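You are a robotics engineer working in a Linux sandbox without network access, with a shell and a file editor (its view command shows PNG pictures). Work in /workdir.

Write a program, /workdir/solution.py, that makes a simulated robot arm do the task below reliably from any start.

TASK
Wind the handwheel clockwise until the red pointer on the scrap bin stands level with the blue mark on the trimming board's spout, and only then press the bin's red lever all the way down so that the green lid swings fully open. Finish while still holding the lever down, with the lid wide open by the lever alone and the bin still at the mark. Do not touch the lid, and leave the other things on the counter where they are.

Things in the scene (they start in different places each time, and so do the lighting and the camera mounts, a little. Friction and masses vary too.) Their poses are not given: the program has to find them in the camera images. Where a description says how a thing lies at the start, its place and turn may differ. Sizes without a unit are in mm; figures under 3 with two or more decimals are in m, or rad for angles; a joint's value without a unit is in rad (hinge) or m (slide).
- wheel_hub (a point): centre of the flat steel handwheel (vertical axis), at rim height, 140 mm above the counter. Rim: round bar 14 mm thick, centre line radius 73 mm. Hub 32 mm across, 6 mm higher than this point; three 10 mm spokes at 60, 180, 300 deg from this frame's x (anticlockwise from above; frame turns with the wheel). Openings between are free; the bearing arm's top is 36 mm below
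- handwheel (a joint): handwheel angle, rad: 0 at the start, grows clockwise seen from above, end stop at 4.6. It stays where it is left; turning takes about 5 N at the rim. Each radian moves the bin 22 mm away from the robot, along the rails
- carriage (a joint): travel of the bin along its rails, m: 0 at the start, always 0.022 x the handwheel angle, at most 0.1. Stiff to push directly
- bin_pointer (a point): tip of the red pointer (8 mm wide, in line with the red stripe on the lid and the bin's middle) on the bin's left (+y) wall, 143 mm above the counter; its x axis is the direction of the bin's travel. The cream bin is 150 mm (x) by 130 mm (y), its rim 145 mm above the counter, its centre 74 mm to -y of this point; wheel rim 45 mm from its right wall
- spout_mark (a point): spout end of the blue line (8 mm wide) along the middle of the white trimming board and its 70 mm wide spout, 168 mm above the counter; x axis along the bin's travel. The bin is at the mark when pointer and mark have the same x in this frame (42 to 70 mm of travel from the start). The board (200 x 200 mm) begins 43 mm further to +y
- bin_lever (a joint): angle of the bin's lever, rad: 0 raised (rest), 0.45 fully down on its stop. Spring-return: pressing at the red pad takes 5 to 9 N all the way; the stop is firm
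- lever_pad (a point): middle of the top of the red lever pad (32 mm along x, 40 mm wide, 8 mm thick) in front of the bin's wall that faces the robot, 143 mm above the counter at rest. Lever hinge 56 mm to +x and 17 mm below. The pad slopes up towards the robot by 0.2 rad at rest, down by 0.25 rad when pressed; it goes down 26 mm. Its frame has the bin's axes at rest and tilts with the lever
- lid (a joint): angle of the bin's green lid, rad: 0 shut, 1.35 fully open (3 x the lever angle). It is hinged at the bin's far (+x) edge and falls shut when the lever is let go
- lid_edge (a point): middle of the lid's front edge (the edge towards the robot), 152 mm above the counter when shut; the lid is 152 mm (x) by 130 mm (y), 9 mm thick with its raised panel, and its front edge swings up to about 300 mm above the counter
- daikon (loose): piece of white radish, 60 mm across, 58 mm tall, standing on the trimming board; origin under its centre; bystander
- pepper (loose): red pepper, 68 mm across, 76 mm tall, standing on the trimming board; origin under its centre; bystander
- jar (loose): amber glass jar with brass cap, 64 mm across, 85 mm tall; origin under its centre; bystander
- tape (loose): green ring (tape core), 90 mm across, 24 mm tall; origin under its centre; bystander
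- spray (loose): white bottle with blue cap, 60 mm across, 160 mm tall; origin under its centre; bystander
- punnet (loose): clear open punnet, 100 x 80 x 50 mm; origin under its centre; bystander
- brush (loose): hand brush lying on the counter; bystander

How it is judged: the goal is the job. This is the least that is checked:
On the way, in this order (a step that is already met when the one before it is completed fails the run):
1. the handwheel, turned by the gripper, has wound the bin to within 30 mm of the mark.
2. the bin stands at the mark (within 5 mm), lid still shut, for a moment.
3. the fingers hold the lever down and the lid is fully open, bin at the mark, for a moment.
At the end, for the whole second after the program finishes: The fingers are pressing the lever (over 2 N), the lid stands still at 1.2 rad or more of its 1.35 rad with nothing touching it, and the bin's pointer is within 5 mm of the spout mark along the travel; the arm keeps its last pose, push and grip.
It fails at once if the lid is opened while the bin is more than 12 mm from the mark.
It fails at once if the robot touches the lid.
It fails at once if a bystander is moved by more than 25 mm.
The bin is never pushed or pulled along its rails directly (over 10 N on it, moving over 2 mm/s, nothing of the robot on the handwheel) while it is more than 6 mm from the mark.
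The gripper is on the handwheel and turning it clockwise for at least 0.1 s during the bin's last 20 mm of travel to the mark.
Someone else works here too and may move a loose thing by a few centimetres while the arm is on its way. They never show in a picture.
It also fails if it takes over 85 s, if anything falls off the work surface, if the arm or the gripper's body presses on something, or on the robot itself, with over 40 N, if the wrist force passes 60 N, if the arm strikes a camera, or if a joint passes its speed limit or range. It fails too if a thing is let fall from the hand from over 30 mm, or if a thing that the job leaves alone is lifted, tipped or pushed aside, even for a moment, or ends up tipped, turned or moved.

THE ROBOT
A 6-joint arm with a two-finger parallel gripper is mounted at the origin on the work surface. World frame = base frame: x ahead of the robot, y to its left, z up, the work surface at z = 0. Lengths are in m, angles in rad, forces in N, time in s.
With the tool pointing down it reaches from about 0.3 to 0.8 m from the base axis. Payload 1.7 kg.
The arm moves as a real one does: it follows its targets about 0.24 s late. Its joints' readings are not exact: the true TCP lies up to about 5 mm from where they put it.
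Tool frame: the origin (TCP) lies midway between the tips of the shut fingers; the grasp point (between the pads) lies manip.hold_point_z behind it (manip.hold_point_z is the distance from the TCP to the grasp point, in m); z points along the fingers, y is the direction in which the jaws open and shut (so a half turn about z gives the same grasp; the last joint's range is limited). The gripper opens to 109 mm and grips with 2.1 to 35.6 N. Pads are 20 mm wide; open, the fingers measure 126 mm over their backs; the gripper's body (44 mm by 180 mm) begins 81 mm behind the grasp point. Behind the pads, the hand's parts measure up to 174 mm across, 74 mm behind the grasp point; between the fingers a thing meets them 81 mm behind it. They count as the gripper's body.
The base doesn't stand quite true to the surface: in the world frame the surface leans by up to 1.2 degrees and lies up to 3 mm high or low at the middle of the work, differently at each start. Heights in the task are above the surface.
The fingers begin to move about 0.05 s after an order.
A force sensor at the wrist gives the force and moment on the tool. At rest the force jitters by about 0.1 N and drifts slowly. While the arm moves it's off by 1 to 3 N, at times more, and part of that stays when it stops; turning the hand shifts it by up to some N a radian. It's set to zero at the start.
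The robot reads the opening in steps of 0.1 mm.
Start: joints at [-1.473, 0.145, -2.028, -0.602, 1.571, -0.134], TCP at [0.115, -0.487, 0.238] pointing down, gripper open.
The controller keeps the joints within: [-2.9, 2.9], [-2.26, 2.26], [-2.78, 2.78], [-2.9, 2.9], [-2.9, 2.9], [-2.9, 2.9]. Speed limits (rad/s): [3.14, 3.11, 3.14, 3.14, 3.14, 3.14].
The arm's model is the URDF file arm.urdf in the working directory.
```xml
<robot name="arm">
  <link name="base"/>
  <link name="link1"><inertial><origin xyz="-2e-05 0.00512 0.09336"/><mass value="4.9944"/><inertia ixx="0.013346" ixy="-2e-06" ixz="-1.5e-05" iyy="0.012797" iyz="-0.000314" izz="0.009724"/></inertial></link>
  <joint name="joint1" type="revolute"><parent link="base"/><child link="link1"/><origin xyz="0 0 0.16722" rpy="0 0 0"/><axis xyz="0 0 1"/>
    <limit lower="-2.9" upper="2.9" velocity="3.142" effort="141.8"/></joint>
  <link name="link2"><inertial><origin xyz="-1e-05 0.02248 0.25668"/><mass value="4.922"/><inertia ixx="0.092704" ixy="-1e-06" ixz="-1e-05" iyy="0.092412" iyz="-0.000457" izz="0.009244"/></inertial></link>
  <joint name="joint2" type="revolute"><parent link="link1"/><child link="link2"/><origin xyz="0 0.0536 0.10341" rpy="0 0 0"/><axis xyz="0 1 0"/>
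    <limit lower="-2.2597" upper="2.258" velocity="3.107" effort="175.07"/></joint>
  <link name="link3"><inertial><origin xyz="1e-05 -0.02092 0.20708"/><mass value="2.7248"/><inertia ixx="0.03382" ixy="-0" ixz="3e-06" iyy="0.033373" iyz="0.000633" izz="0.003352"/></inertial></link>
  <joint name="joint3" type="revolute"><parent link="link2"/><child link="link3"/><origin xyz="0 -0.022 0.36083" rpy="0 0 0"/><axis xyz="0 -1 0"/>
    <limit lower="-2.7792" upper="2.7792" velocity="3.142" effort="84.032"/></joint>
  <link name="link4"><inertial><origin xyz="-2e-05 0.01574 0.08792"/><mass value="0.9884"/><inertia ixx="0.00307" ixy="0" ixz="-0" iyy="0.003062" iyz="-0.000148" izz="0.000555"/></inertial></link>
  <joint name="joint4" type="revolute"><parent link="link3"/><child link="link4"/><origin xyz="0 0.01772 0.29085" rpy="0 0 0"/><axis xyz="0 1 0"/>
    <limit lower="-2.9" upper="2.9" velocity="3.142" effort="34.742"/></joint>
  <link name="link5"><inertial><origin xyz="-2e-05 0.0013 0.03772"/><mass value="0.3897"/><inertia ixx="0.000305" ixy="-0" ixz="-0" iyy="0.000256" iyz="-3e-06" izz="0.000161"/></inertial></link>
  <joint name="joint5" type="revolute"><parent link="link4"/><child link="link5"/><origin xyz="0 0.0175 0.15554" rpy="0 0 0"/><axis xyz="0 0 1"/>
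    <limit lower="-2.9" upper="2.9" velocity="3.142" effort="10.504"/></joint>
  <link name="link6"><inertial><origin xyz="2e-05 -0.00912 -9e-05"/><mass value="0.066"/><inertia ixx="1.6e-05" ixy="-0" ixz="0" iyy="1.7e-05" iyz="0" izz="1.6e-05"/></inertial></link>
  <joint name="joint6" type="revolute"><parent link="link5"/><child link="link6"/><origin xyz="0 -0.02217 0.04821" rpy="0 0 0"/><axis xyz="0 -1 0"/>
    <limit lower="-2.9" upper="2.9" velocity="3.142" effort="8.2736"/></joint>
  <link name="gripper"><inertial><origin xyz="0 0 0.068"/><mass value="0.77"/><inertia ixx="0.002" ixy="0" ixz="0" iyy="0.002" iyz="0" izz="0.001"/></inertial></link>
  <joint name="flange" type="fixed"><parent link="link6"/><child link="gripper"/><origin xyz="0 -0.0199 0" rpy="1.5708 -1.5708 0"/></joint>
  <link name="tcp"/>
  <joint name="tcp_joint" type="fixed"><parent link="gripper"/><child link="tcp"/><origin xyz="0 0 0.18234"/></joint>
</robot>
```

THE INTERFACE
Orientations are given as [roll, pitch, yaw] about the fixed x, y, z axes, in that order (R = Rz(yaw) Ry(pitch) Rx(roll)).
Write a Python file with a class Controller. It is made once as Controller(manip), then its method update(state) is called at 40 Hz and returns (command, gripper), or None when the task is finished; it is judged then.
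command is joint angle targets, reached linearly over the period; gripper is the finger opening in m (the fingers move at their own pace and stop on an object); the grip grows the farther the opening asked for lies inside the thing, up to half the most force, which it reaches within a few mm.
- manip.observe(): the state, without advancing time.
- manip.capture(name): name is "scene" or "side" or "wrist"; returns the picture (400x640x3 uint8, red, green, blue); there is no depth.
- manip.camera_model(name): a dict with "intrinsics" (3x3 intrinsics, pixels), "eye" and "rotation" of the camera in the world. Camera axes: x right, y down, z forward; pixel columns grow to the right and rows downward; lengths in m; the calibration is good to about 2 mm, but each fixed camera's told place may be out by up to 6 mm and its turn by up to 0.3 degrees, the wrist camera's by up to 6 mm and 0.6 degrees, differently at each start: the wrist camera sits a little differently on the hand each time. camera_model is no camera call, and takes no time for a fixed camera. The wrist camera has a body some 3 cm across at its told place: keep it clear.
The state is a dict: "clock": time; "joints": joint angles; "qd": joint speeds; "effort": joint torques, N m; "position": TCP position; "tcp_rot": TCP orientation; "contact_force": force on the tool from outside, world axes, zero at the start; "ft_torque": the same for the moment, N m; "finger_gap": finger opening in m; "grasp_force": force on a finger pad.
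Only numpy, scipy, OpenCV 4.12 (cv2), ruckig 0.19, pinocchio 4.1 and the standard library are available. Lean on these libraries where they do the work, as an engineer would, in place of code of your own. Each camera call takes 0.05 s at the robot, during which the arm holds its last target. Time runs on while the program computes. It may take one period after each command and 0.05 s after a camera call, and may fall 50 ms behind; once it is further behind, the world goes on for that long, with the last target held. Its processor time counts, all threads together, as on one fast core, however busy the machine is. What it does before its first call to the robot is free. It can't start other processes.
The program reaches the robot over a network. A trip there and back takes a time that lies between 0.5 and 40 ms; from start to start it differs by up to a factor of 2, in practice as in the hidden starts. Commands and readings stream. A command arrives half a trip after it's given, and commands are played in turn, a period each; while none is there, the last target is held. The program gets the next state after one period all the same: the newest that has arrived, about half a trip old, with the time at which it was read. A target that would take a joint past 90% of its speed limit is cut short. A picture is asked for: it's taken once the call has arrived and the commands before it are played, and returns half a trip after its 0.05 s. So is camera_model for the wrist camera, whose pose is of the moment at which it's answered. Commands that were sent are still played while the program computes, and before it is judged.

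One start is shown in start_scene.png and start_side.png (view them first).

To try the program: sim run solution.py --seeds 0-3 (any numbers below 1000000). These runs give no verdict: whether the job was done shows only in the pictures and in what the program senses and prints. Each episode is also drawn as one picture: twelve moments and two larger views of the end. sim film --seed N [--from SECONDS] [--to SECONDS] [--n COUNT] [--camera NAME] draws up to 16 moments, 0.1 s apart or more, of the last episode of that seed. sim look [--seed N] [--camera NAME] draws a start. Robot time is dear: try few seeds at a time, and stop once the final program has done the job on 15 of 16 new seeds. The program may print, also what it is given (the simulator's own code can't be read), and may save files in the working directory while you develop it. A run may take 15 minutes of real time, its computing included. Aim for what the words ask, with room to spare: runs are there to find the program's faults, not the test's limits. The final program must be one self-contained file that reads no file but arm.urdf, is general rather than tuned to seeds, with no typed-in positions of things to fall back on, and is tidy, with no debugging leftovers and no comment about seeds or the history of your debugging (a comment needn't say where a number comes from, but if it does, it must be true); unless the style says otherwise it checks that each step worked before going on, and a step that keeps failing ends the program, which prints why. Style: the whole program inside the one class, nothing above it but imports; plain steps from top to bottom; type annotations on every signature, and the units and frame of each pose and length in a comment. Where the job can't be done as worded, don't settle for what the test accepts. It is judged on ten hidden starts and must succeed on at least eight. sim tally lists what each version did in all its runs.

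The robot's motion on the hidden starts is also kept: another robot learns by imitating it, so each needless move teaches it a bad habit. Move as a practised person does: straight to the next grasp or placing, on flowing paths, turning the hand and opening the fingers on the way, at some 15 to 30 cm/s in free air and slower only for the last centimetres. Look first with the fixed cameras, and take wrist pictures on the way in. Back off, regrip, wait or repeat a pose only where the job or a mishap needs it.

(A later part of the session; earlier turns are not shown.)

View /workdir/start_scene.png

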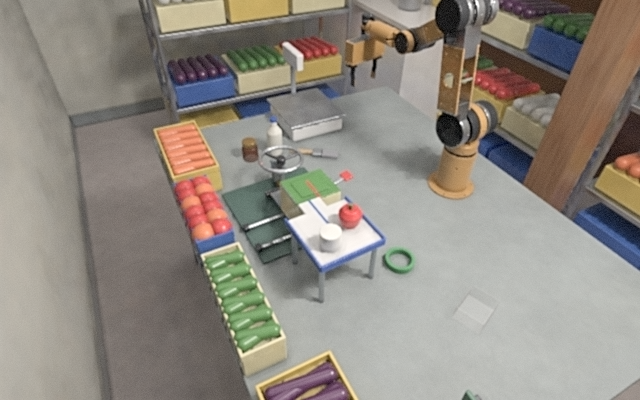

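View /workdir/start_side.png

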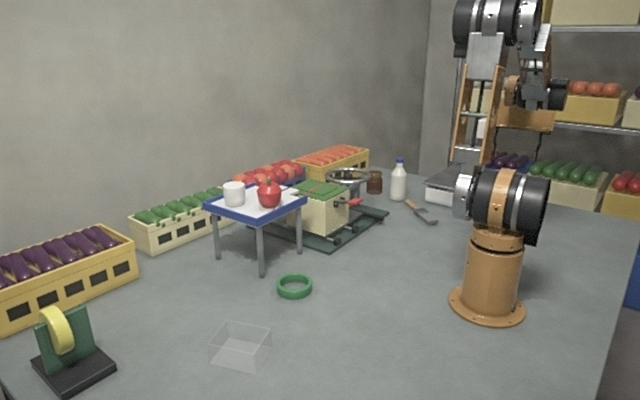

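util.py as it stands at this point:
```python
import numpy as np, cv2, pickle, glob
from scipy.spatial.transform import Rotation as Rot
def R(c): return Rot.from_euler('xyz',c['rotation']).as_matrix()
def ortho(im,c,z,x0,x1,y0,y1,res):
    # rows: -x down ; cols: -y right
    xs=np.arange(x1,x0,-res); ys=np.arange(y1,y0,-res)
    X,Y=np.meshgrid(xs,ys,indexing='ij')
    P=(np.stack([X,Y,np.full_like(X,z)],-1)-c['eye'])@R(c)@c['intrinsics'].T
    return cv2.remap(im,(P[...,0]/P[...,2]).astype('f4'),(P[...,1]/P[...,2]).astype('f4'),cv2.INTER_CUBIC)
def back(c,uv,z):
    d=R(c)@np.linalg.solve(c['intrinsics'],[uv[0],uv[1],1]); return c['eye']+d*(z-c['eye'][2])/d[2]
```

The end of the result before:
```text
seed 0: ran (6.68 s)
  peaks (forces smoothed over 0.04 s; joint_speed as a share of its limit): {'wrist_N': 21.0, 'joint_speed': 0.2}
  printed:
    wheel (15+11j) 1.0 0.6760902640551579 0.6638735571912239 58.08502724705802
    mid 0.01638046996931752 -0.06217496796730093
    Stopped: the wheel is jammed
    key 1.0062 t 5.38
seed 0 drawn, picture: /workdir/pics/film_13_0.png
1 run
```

```bash
cd /workdir; cat > lg.py <<'E'
from util import *
import sys
np.set_printoptions(precision=1,suppress=True,linewidth=200)
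d=pickle.load(open(f'data/r_{sys.argv[1]}.pk','rb')); t0,t1,k=float(sys.argv[2]),float(sys.argv[3]),int(sys.argv[4]); h=d['v']['hub']
print(d['v']['hub']*1000,d['v']['yaw'])
for st,p in [l for l in d['log'] if t0<=l[0]['clock']<=t1][::k]:
    o=st['position']-h;a=np.arctan2(o[1],o[0]);F=st['contact_force']
    print('%.3f'%st['clock'],p[:3]*1000,(st['position']*1000),'r %.1f a %.0f'%(np.hypot(*o[:2])*1000,np.degrees(a)),F,'Fr %.1f Ft %.1f'%(F[0]*np.cos(a)+F[1]*np.sin(a),-F[0]*np.sin(a)+F[1]*np.cos(a)),'gap %.1f g %.1f'%(st['finger_gap']*1000,st['grasp_force']))
E
python3 lg.py 1.0062 2.4 6 2
```

View /workdir/pics/film_13_0.png

```text
[ 546.8 -218.7  140. ] -0.19347022313444548
2.417 [ 497.5 -237.5  212.7] [ 482.8 -249.6  221.6] r 71.1 a -154 [-3.4 -1.1 -0.2] Fr 3.6 Ft -0.5 gap 0.4 g 0.0
2.467 [ 500.  -234.9  207.4] [ 485.8 -247.7  221. ] r 67.5 a -155 [-3.4 -1.1  0.1] Fr 3.5 Ft -0.5 gap 0.4 g 0.0
2.517 [ 502.1 -232.6  201. ] [ 488.4 -245.5  219.7] r 64.2 a -155 [-3.7 -1.7  0.1] Fr 4.1 Ft 0.0 gap 0.4 g 0.0
2.567 [ 503.5 -231.1  193.7] [ 490.4 -242.8  217.1] r 61.3 a -157 [-3.3 -1.5  0.5] Fr 3.6 Ft 0.1 gap 0.4 g 0.0
2.617 [ 504.2 -230.4  186.3] [ 492.7 -240.2  213.9] r 58.2 a -158 [-3.7 -1.1 -0.4] Fr 3.9 Ft -0.3 gap 0.4 g 0.0
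2.667 [ 504.3 -230.3  179. ] [ 496.2 -238.5  211.2] r 54.3 a -159 [-3.8 -1.  -0.2] Fr 3.9 Ft -0.5 gap 0.4 g 0.0
2.717 [ 504.3 -230.3  172.3] [ 499.9 -237.2  207.9] r 50.4 a -158 [-3.1 -0.3 -0.2] Fr 3.0 Ft -0.9 gap 0.4 g 0.0
2.767 [ 504.3 -230.3  166. ] [ 502.2 -235.7  202.7] r 47.7 a -159 [-2.6 -0.2 -0.4] Fr 2.5 Ft -0.8 gap 0.4 g 0.0
2.817 [ 504.3 -230.3  160.1] [ 503.4 -234.2  196.2] r 46.0 a -160 [-3.2 -1.   0.1] Fr 3.4 Ft -0.2 gap 0.4 g 0.0
2.867 [ 504.3 -230.3  154.8] [ 504.2 -233.1  189.3] r 45.0 a -161 [-3.5 -1.7  0.1] Fr 3.9 Ft 0.5 gap 0.4 g 0.0
2.917 [ 504.3 -230.3  150.3] [ 504.7 -232.4  182.6] r 44.2 a -162 [-2.7 -1.  -0.3] Fr 2.9 Ft 0.1 gap 0.4 g 0.0
2.967 [ 504.3 -230.3  146.5] [ 505.1 -231.9  176.1] r 43.8 a -162 [-3.2 -0.8  0.3] Fr 3.3 Ft -0.2 gap 0.4 g 0.0
3.017 [ 504.3 -230.3  143. ] [ 505.3 -231.6  169.9] r 43.5 a -163 [-3.9 -2.4  0.4] Fr 4.4 Ft 1.1 gap 0.4 g 0.0
3.067 [ 504.3 -230.3  139.5] [ 505.4 -231.4  164.1] r 43.3 a -163 [-3.1 -1.  -0.1] Fr 3.3 Ft -0.0 gap 0.4 g 0.0
3.117 [ 504.3 -230.3  136. ] [ 505.4 -231.3  158.9] r 43.2 a -163 [-3.2 -1.2 -0.6] Fr 3.4 Ft 0.3 gap 0.4 g 0.0
3.167 [ 504.3 -230.3  132.6] [ 505.5 -231.2  154.2] r 43.1 a -163 [-3.7 -1.3 -0.7] Fr 3.9 Ft 0.2 gap 0.4 g 0.0
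3.217 [ 504.3 -230.3  129.5] [ 505.5 -231.1  149.9] r 43.1 a -163 [-3.6 -1.8  0.4] Fr 4.0 Ft 0.6 gap 0.4 g 0.0
3.267 [ 504.3 -230.2  127.3] [ 505.5 -231.1  145.9] r 43.1 a -163 [-3.3 -1.2  0.5] Fr 3.5 Ft 0.2 gap 0.4 g 0.0
3.317 [ 504.1 -229.6  126.3] [ 505.3 -230.9  142. ] r 43.2 a -164 [-3.3 -2.  -0.2] Fr 3.7 Ft 1.0 gap 0.4 g 0.0
3.367 [ 503.8 -228.1  126. ] [ 505.1 -230.8  138.3] r 43.4 a -164 [-3.8 -2.1 -0.2] Fr 4.2 Ft 1.0 gap 0.4 g 0.0
3.417 [ 503.3 -225.3  126. ] [ 504.8 -230.6  134.9] r 43.6 a -164 [-4.1 -1.4 -0.1] Fr 4.3 Ft 0.2 gap 0.4 g 0.0
3.467 [ 502.9 -221.7  126. ] [ 504.5 -230.2  132. ] r 43.8 a -165 [-4.  -0.9 -0.1] Fr 4.1 Ft -0.1 gap 0.4 g 0.0
3.517 [ 502.8 -217.7  126. ] [ 504.2 -229.6  129.8] r 43.9 a -166 [-3.6 -1.  -0.6] Fr 3.7 Ft 0.1 gap 0.4 g 0.0
3.567 [ 503.  -213.7  126. ] [ 504.1 -229.   128.9] r 43.9 a -166 [-5.3 -6.5  4.9] Fr 6.7 Ft 5.1 gap 0.4 g 2.7
3.617 [ 503.7 -209.8  126. ] [ 504.1 -228.8  129. ] r 43.9 a -167 [ -5.  -13.4   3.5] Fr 8.0 Ft 11.9 gap 0.4 g 6.0
3.667 [ 504.7 -205.9  126. ] [ 504.1 -228.3  129.1] r 43.7 a -167 [ -4.3 -18.6   3.8] Fr 8.3 Ft 17.2 gap 0.4 g 8.4
3.717 [ 506.  -202.1  126. ] [ 504.3 -226.6  128.9] r 43.2 a -169 [ -7.9 -17.9  10.8] Fr 11.0 Ft 16.2 gap 0.4 g 8.5
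3.767 [ 507.7 -198.5  126. ] [ 504.8 -223.1  128.3] r 42.2 a -174 [-2.3 -5.6  3.9] Fr 2.9 Ft 5.3 gap 0.4 g 2.7
3.817 [ 509.7 -195.   126. ] [ 504.3 -219.4  127. ] r 42.4 a -179 [ -2.5 -20.6   4.7] Fr 2.9 Ft 20.5 gap 0.4 g 8.9
3.867 [ 512.  -191.8  126. ] [ 505.  -216.9  127.1] r 41.8 a 178 [ -4.  -22.5   4.4] Fr 3.0 Ft 22.6 gap 0.4 g 9.7
3.917 [ 514.5 -188.7  126. ] [ 505.9 -213.2  126.9] r 41.2 a 172 [ -9.4 -12.9   2.1] Fr 7.6 Ft 14.0 gap 0.4 g 6.4
3.967 [ 517.4 -185.9  126. ] [ 506.5 -209.1  126.1] r 41.4 a 167 [ -8.  -16.7   4.1] Fr 3.9 Ft 18.0 gap 0.4 g 7.2
4.017 [ 520.5 -183.4  126. ] [ 507.9 -205.5  126.1] r 41.1 a 161 [ -7.6 -17.5   5.4] Fr 1.6 Ft 19.0 gap 0.4 g 7.5
4.067 [ 523.8 -181.1  126. ] [ 509.  -201.7  125.7] r 41.4 a 156 [-11.7 -14.1   0.6] Fr 4.9 Ft 17.7 gap 0.4 g 7.0
4.117 [ 527.3 -179.2  126. ] [ 510.6 -197.9  125.8] r 41.7 a 150 [ -6.  -15.8   0.1] Fr -2.7 Ft 16.7 gap 0.4 g 4.9
4.167 [ 531.  -177.6  126. ] [ 512.7 -194.7  126.3] r 41.6 a 145 [ -7.8 -16.2  -1.4] Fr -2.9 Ft 17.8 gap 0.4 g 5.0
4.217 [ 534.8 -176.3  126. ] [ 515.1 -191.8  126.4] r 41.5 a 140 [ -8.8 -17.   -1. ] Fr -4.3 Ft 18.6 gap 0.4 g 5.3
4.267 [ 538.7 -175.4  126. ] [ 517.8 -189.2  126.2] r 41.3 a 135 [ -9.4 -15.5  -0.9] Fr -4.4 Ft 17.6 gap 0.4 g 5.0
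4.317 [ 542.6 -174.9  126. ] [ 520.8 -185.3  125.6] r 42.3 a 128 [-6.  -1.2 -1.3] Fr 2.7 Ft 5.5 gap 0.4 g 0.4
4.367 [ 546.6 -174.7  126. ] [ 524.1 -183.5  125.5] r 41.9 a 123 [-14.  -13.3   0.1] Fr -3.6 Ft 19.0 gap 0.4 g 5.2
4.417 [ 550.6 -174.8  126. ] [ 527.5 -182.   125.5] r 41.4 a 118 [-12.1 -10.    0.7] Fr -3.3 Ft 15.4 gap 0.4 g 4.0
4.467 [ 554.6 -175.4  126. ] [ 531.  -180.7  125.4] r 41.1 a 112 [-12.8 -10.1   1. ] Fr -4.5 Ft 15.7 gap 0.4 g 4.3
4.517 [ 558.5 -176.3  126. ] [ 534.7 -179.   125. ] r 41.5 a 107 [-9.7 -5.6  0.3] Fr -2.5 Ft 10.9 gap 0.4 g 2.9
4.567 [ 562.3 -177.5  126. ] [ 538.2 -178.4  124.8] r 41.2 a 102 [-16.8 -10.3   3.3] Fr -6.6 Ft 18.6 gap 0.4 g 5.6
4.617 [ 565.9 -179.1  126. ] [ 541.9 -178.2  124.7] r 40.8 a 97 [-12.7 -11.5  -0.9] Fr -9.9 Ft 14.0 gap 0.4 g 1.2
4.667 [ 569.5 -181.   126. ] [ 545.5 -177.9  124.4] r 40.8 a 92 [-22.5  -8.3   4.4] Fr -7.6 Ft 22.7 gap 0.4 g 7.2
4.717 [ 572.8 -183.2  126. ] [ 549.5 -177.6  124.1] r 41.1 a 86 [-7.8 -0.2 -0.4] Fr -0.8 Ft 7.8 gap 0.4 g 2.3
4.767 [ 575.9 -185.7  126. ] [ 553.1 -177.7  123.6] r 41.4 a 81 [-14.4  -3.2   0.7] Fr -5.4 Ft 13.7 gap 0.4 g 4.0
4.817 [ 578.8 -188.5  126. ] [ 556.6 -178.6  123.3] r 41.3 a 76 [-18.3  -3.7   1.7] Fr -7.9 Ft 16.9 gap 0.4 g 5.4
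4.867 [ 581.4 -191.5  126. ] [ 560.1 -179.9  123.1] r 41.1 a 71 [-17.9  -3.5   1.5] Fr -9.1 Ft 15.8 gap 0.4 g 5.0
4.917 [ 583.6 -194.6  126. ] [ 564.  -180.5  122.9] r 41.9 a 66 [-12.4   2.8  -1.1] Fr -2.5 Ft 12.5 gap 0.4 g 4.5
4.967 [ 585.3 -197.4  126. ] [ 567.2 -181.9  122.5] r 42.1 a 61 [-14.    1.5  -0.6] Fr -5.5 Ft 12.9 gap 0.4 g 4.5
5.075 [ 586.3 -199.4  126. ] [ 574.  -185.2  122.2] r 43.1 a 51 [-16.4  -0.6  -0.6] Fr -10.8 Ft 12.3 gap 0.4 g 4.2
5.125 [ 587.1 -201.2  126. ] [ 576.5 -186.9  122.1] r 43.6 a 47 [-15.6   0.9  -0.8] Fr -9.9 Ft 12.0 gap 0.4 g 3.8
5.175 [ 587.9 -203.   126. ] [ 578.4 -188.6  122.1] r 43.7 a 44 [-15.1   0.6  -0.6] Fr -10.6 Ft 10.8 gap 0.4 g 3.8
5.225 [ 588.5 -204.8  126. ] [ 580.  -190.3  122. ] r 43.7 a 41 [-14.7   1.4  -0.3] Fr -10.3 Ft 10.6 gap 0.4 g 3.9
5.275 [ 589.1 -206.7  126. ] [ 581.3 -192.   122. ] r 43.7 a 38 [-14.1   2.   -0.9] Fr -10.0 Ft 10.1 gap 0.4 g 3.8
5.325 [ 589.5 -208.4  126. ] [ 582.5 -193.8  122. ] r 43.6 a 35 [-14.3   2.9  -1.7] Fr -10.0 Ft 10.5 gap 0.4 g 3.7
5.375 [ 583.3 -193.4  121.8] [ 583.9 -194.5  122. ] r 44.3 a 33 [-4.3 -4.3 -0.5] Fr -5.9 Ft -1.3 gap 0.4 g 0.0
```

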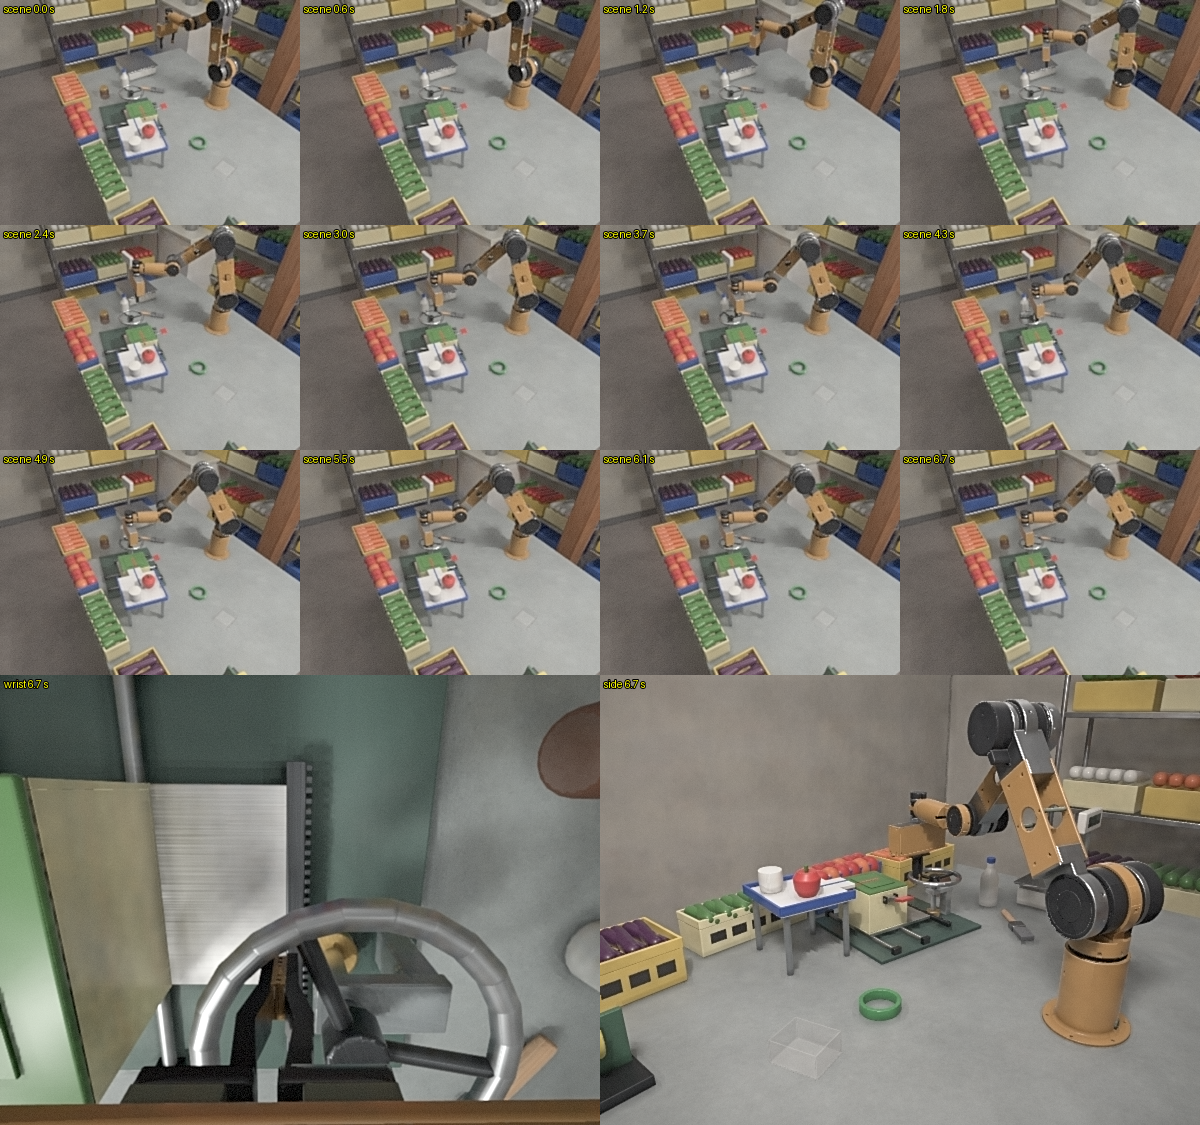

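```bash
cd /workdir; python3 lg.py 1.0062 1.9 2.45 1;  python3 lg.py 1.0062 5.2 6 1; python3 -c "
from util import *
d=pickle.load(open('data/r_1.0062.pk','rb'))
for n,t,s in d['shots']: print(n,t,s['tcp'],s['eye'])
cv2.imwrite('/tmp/m.png',cv2.resize(d['shots'][1][2]['image'],None,fx=2,fy=2)[:,:,::-1])"
```

View /tmp/m.png

```text
[ 546.8 -218.7  140. ] -0.19347022313444548
1.900 [ 461.4 -263.8  221.4] [ 401.8 -300.8  225.5] r 166.5 a -150 [-2.5 -1.1 -0.1] Fr 2.7 Ft -0.3 gap 0.4 g 0.0
1.925 [ 465.5 -261.1  221.2] [ 407.8 -297.2  225.4] r 159.6 a -151 [-1.8 -0.3 -0.3] Fr 1.7 Ft -0.7 gap 0.4 g 0.0
1.950 [ 469.2 -258.7  221. ] [ 413.6 -293.6  225.3] r 152.8 a -151 [-1.7 -0.5 -0.8] Fr 1.7 Ft -0.4 gap 0.4 g 0.0
1.975 [ 472.7 -256.5  220.8] [ 419.4 -290.1  225.2] r 146.0 a -151 [-2.9 -1.4 -0.1] Fr 3.2 Ft -0.2 gap 0.4 g 0.0
2.000 [ 475.9 -254.5  220.7] [ 425.1 -286.6  225.2] r 139.3 a -151 [-3.1 -0.8 -0.2] Fr 3.1 Ft -0.8 gap 0.4 g 0.0
2.025 [ 478.7 -252.6  220.6] [ 430.7 -283.3  225.1] r 132.8 a -151 [-2.2 -0.4 -0.9] Fr 2.1 Ft -0.8 gap 0.4 g 0.0
2.050 [ 481.2 -251.   220.4] [ 436.2 -280.   225.1] r 126.5 a -151 [-1.7 -0.7 -0. ] Fr 1.9 Ft -0.2 gap 0.4 g 0.0
2.075 [ 483.4 -249.6  220.3] [ 441.4 -276.9  225.1] r 120.4 a -151 [-3.1 -0.9 -0.1] Fr 3.1 Ft -0.7 gap 0.4 g 0.0
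2.100 [ 485.3 -248.4  220.2] [ 446.3 -273.7  224.9] r 114.6 a -151 [-3.3 -0.8  0.5] Fr 3.3 Ft -0.9 gap 0.4 g 0.0
2.192 [ 486.9 -247.3  220.2] [ 461.8 -263.3  223.9] r 96.0 a -152 [-3.4 -0.8 -0.2] Fr 3.4 Ft -0.9 gap 0.4 g 0.0
2.217 [ 488.3 -246.4  220.1] [ 465.3 -260.9  223.7] r 91.8 a -153 [-4.  -1.4 -0.1] Fr 4.2 Ft -0.7 gap 0.4 g 0.0
2.242 [ 489.5 -245.5  220. ] [ 468.3 -258.8  223.4] r 88.1 a -153 [-2.8 -1.1  0.1] Fr 3.0 Ft -0.2 gap 0.4 g 0.0
2.267 [ 490.6 -244.6  219.8] [ 471.  -256.9  223.1] r 84.9 a -153 [-3.5 -0.5  0.3] Fr 3.3 Ft -1.1 gap 0.4 g 0.0
2.292 [ 491.7 -243.6  219.4] [ 473.3 -255.3  222.8] r 82.1 a -153 [-3.  -0.3 -0. ] Fr 2.8 Ft -1.1 gap 0.4 g 0.0
2.317 [ 492.8 -242.6  218.7] [ 475.5 -253.9  222.5] r 79.5 a -154 [-3.4 -0.4  0.6] Fr 3.3 Ft -1.2 gap 0.4 g 0.0
2.342 [ 493.9 -241.4  217.8] [ 477.5 -252.7  222.3] r 77.2 a -154 [-3.  -0.7 -0.6] Fr 3.0 Ft -0.7 gap 0.4 g 0.0
2.367 [ 495.1 -240.2  216.4] [ 479.4 -251.6  222.1] r 75.0 a -154 [-3.9 -1.2 -0.8] Fr 4.0 Ft -0.6 gap 0.4 g 0.0
2.392 [ 496.3 -238.9  214.8] [ 481.1 -250.6  221.9] r 73.0 a -154 [-3.7 -1.4 -0.7] Fr 4.0 Ft -0.3 gap 0.4 g 0.0
2.417 [ 497.5 -237.5  212.7] [ 482.8 -249.6  221.6] r 71.1 a -154 [-3.4 -1.1 -0.2] Fr 3.6 Ft -0.5 gap 0.4 g 0.0
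2.442 [ 498.8 -236.2  210.3] [ 484.3 -248.7  221.4] r 69.2 a -154 [-3.5 -0.7 -0.5] Fr 3.5 Ft -0.9 gap 0.4 g 0.0
[ 546.8 -218.7  140. ] -0.19347022313444548
5.200 [ 588.2 -203.9  126. ] [ 579.3 -189.4  122. ] r 43.7 a 42 [-15.1   1.2  -0.9] Fr -10.4 Ft 11.0 gap 0.4 g 3.9
5.225 [ 588.5 -204.8  126. ] [ 580.  -190.3  122. ] r 43.7 a 41 [-14.7   1.4  -0.3] Fr -10.3 Ft 10.6 gap 0.4 g 3.9
5.250 [ 588.8 -205.8  126. ] [ 580.7 -191.1  122. ] r 43.7 a 39 [-13.9   1.4  -0.7] Fr -9.9 Ft 9.9 gap 0.4 g 3.7
5.275 [ 589.1 -206.7  126. ] [ 581.3 -192.   122. ] r 43.7 a 38 [-14.1   2.   -0.9] Fr -10.0 Ft 10.1 gap 0.4 g 3.8
5.300 [ 589.3 -207.6  126. ] [ 582.  -192.9  122. ] r 43.6 a 36 [-13.7   2.6  -1.3] Fr -9.5 Ft 10.2 gap 0.4 g 3.8
5.325 [ 589.5 -208.4  126. ] [ 582.5 -193.8  122. ] r 43.6 a 35 [-14.3   2.9  -1.7] Fr -10.0 Ft 10.5 gap 0.4 g 3.7
5.350 [ 583.3 -193.4  121.8] [ 583.3 -193.4  121.8] r 44.4 a 35 [-17.7  36.2   4.3] Fr 6.0 Ft 39.8 gap 0.4 g 15.0
5.375 [ 583.3 -193.4  121.8] [ 583.9 -194.5  122. ] r 44.3 a 33 [-4.3 -4.3 -0.5] Fr -5.9 Ft -1.3 gap 0.4 g 0.0
scene 0.0 [ 0.11483763 -0.48617166  0.23766993] [1.00619624 0.83106863 1.02841548]
wrist 2.1 [ 0.4492316  -0.27182152  0.22471923] [ 0.52914789 -0.30769472  0.38678229]
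scene 4.9667 [ 0.56777921 -0.18219294  0.1225146 ] [1.00619624 0.83106863 1.02841548]
```

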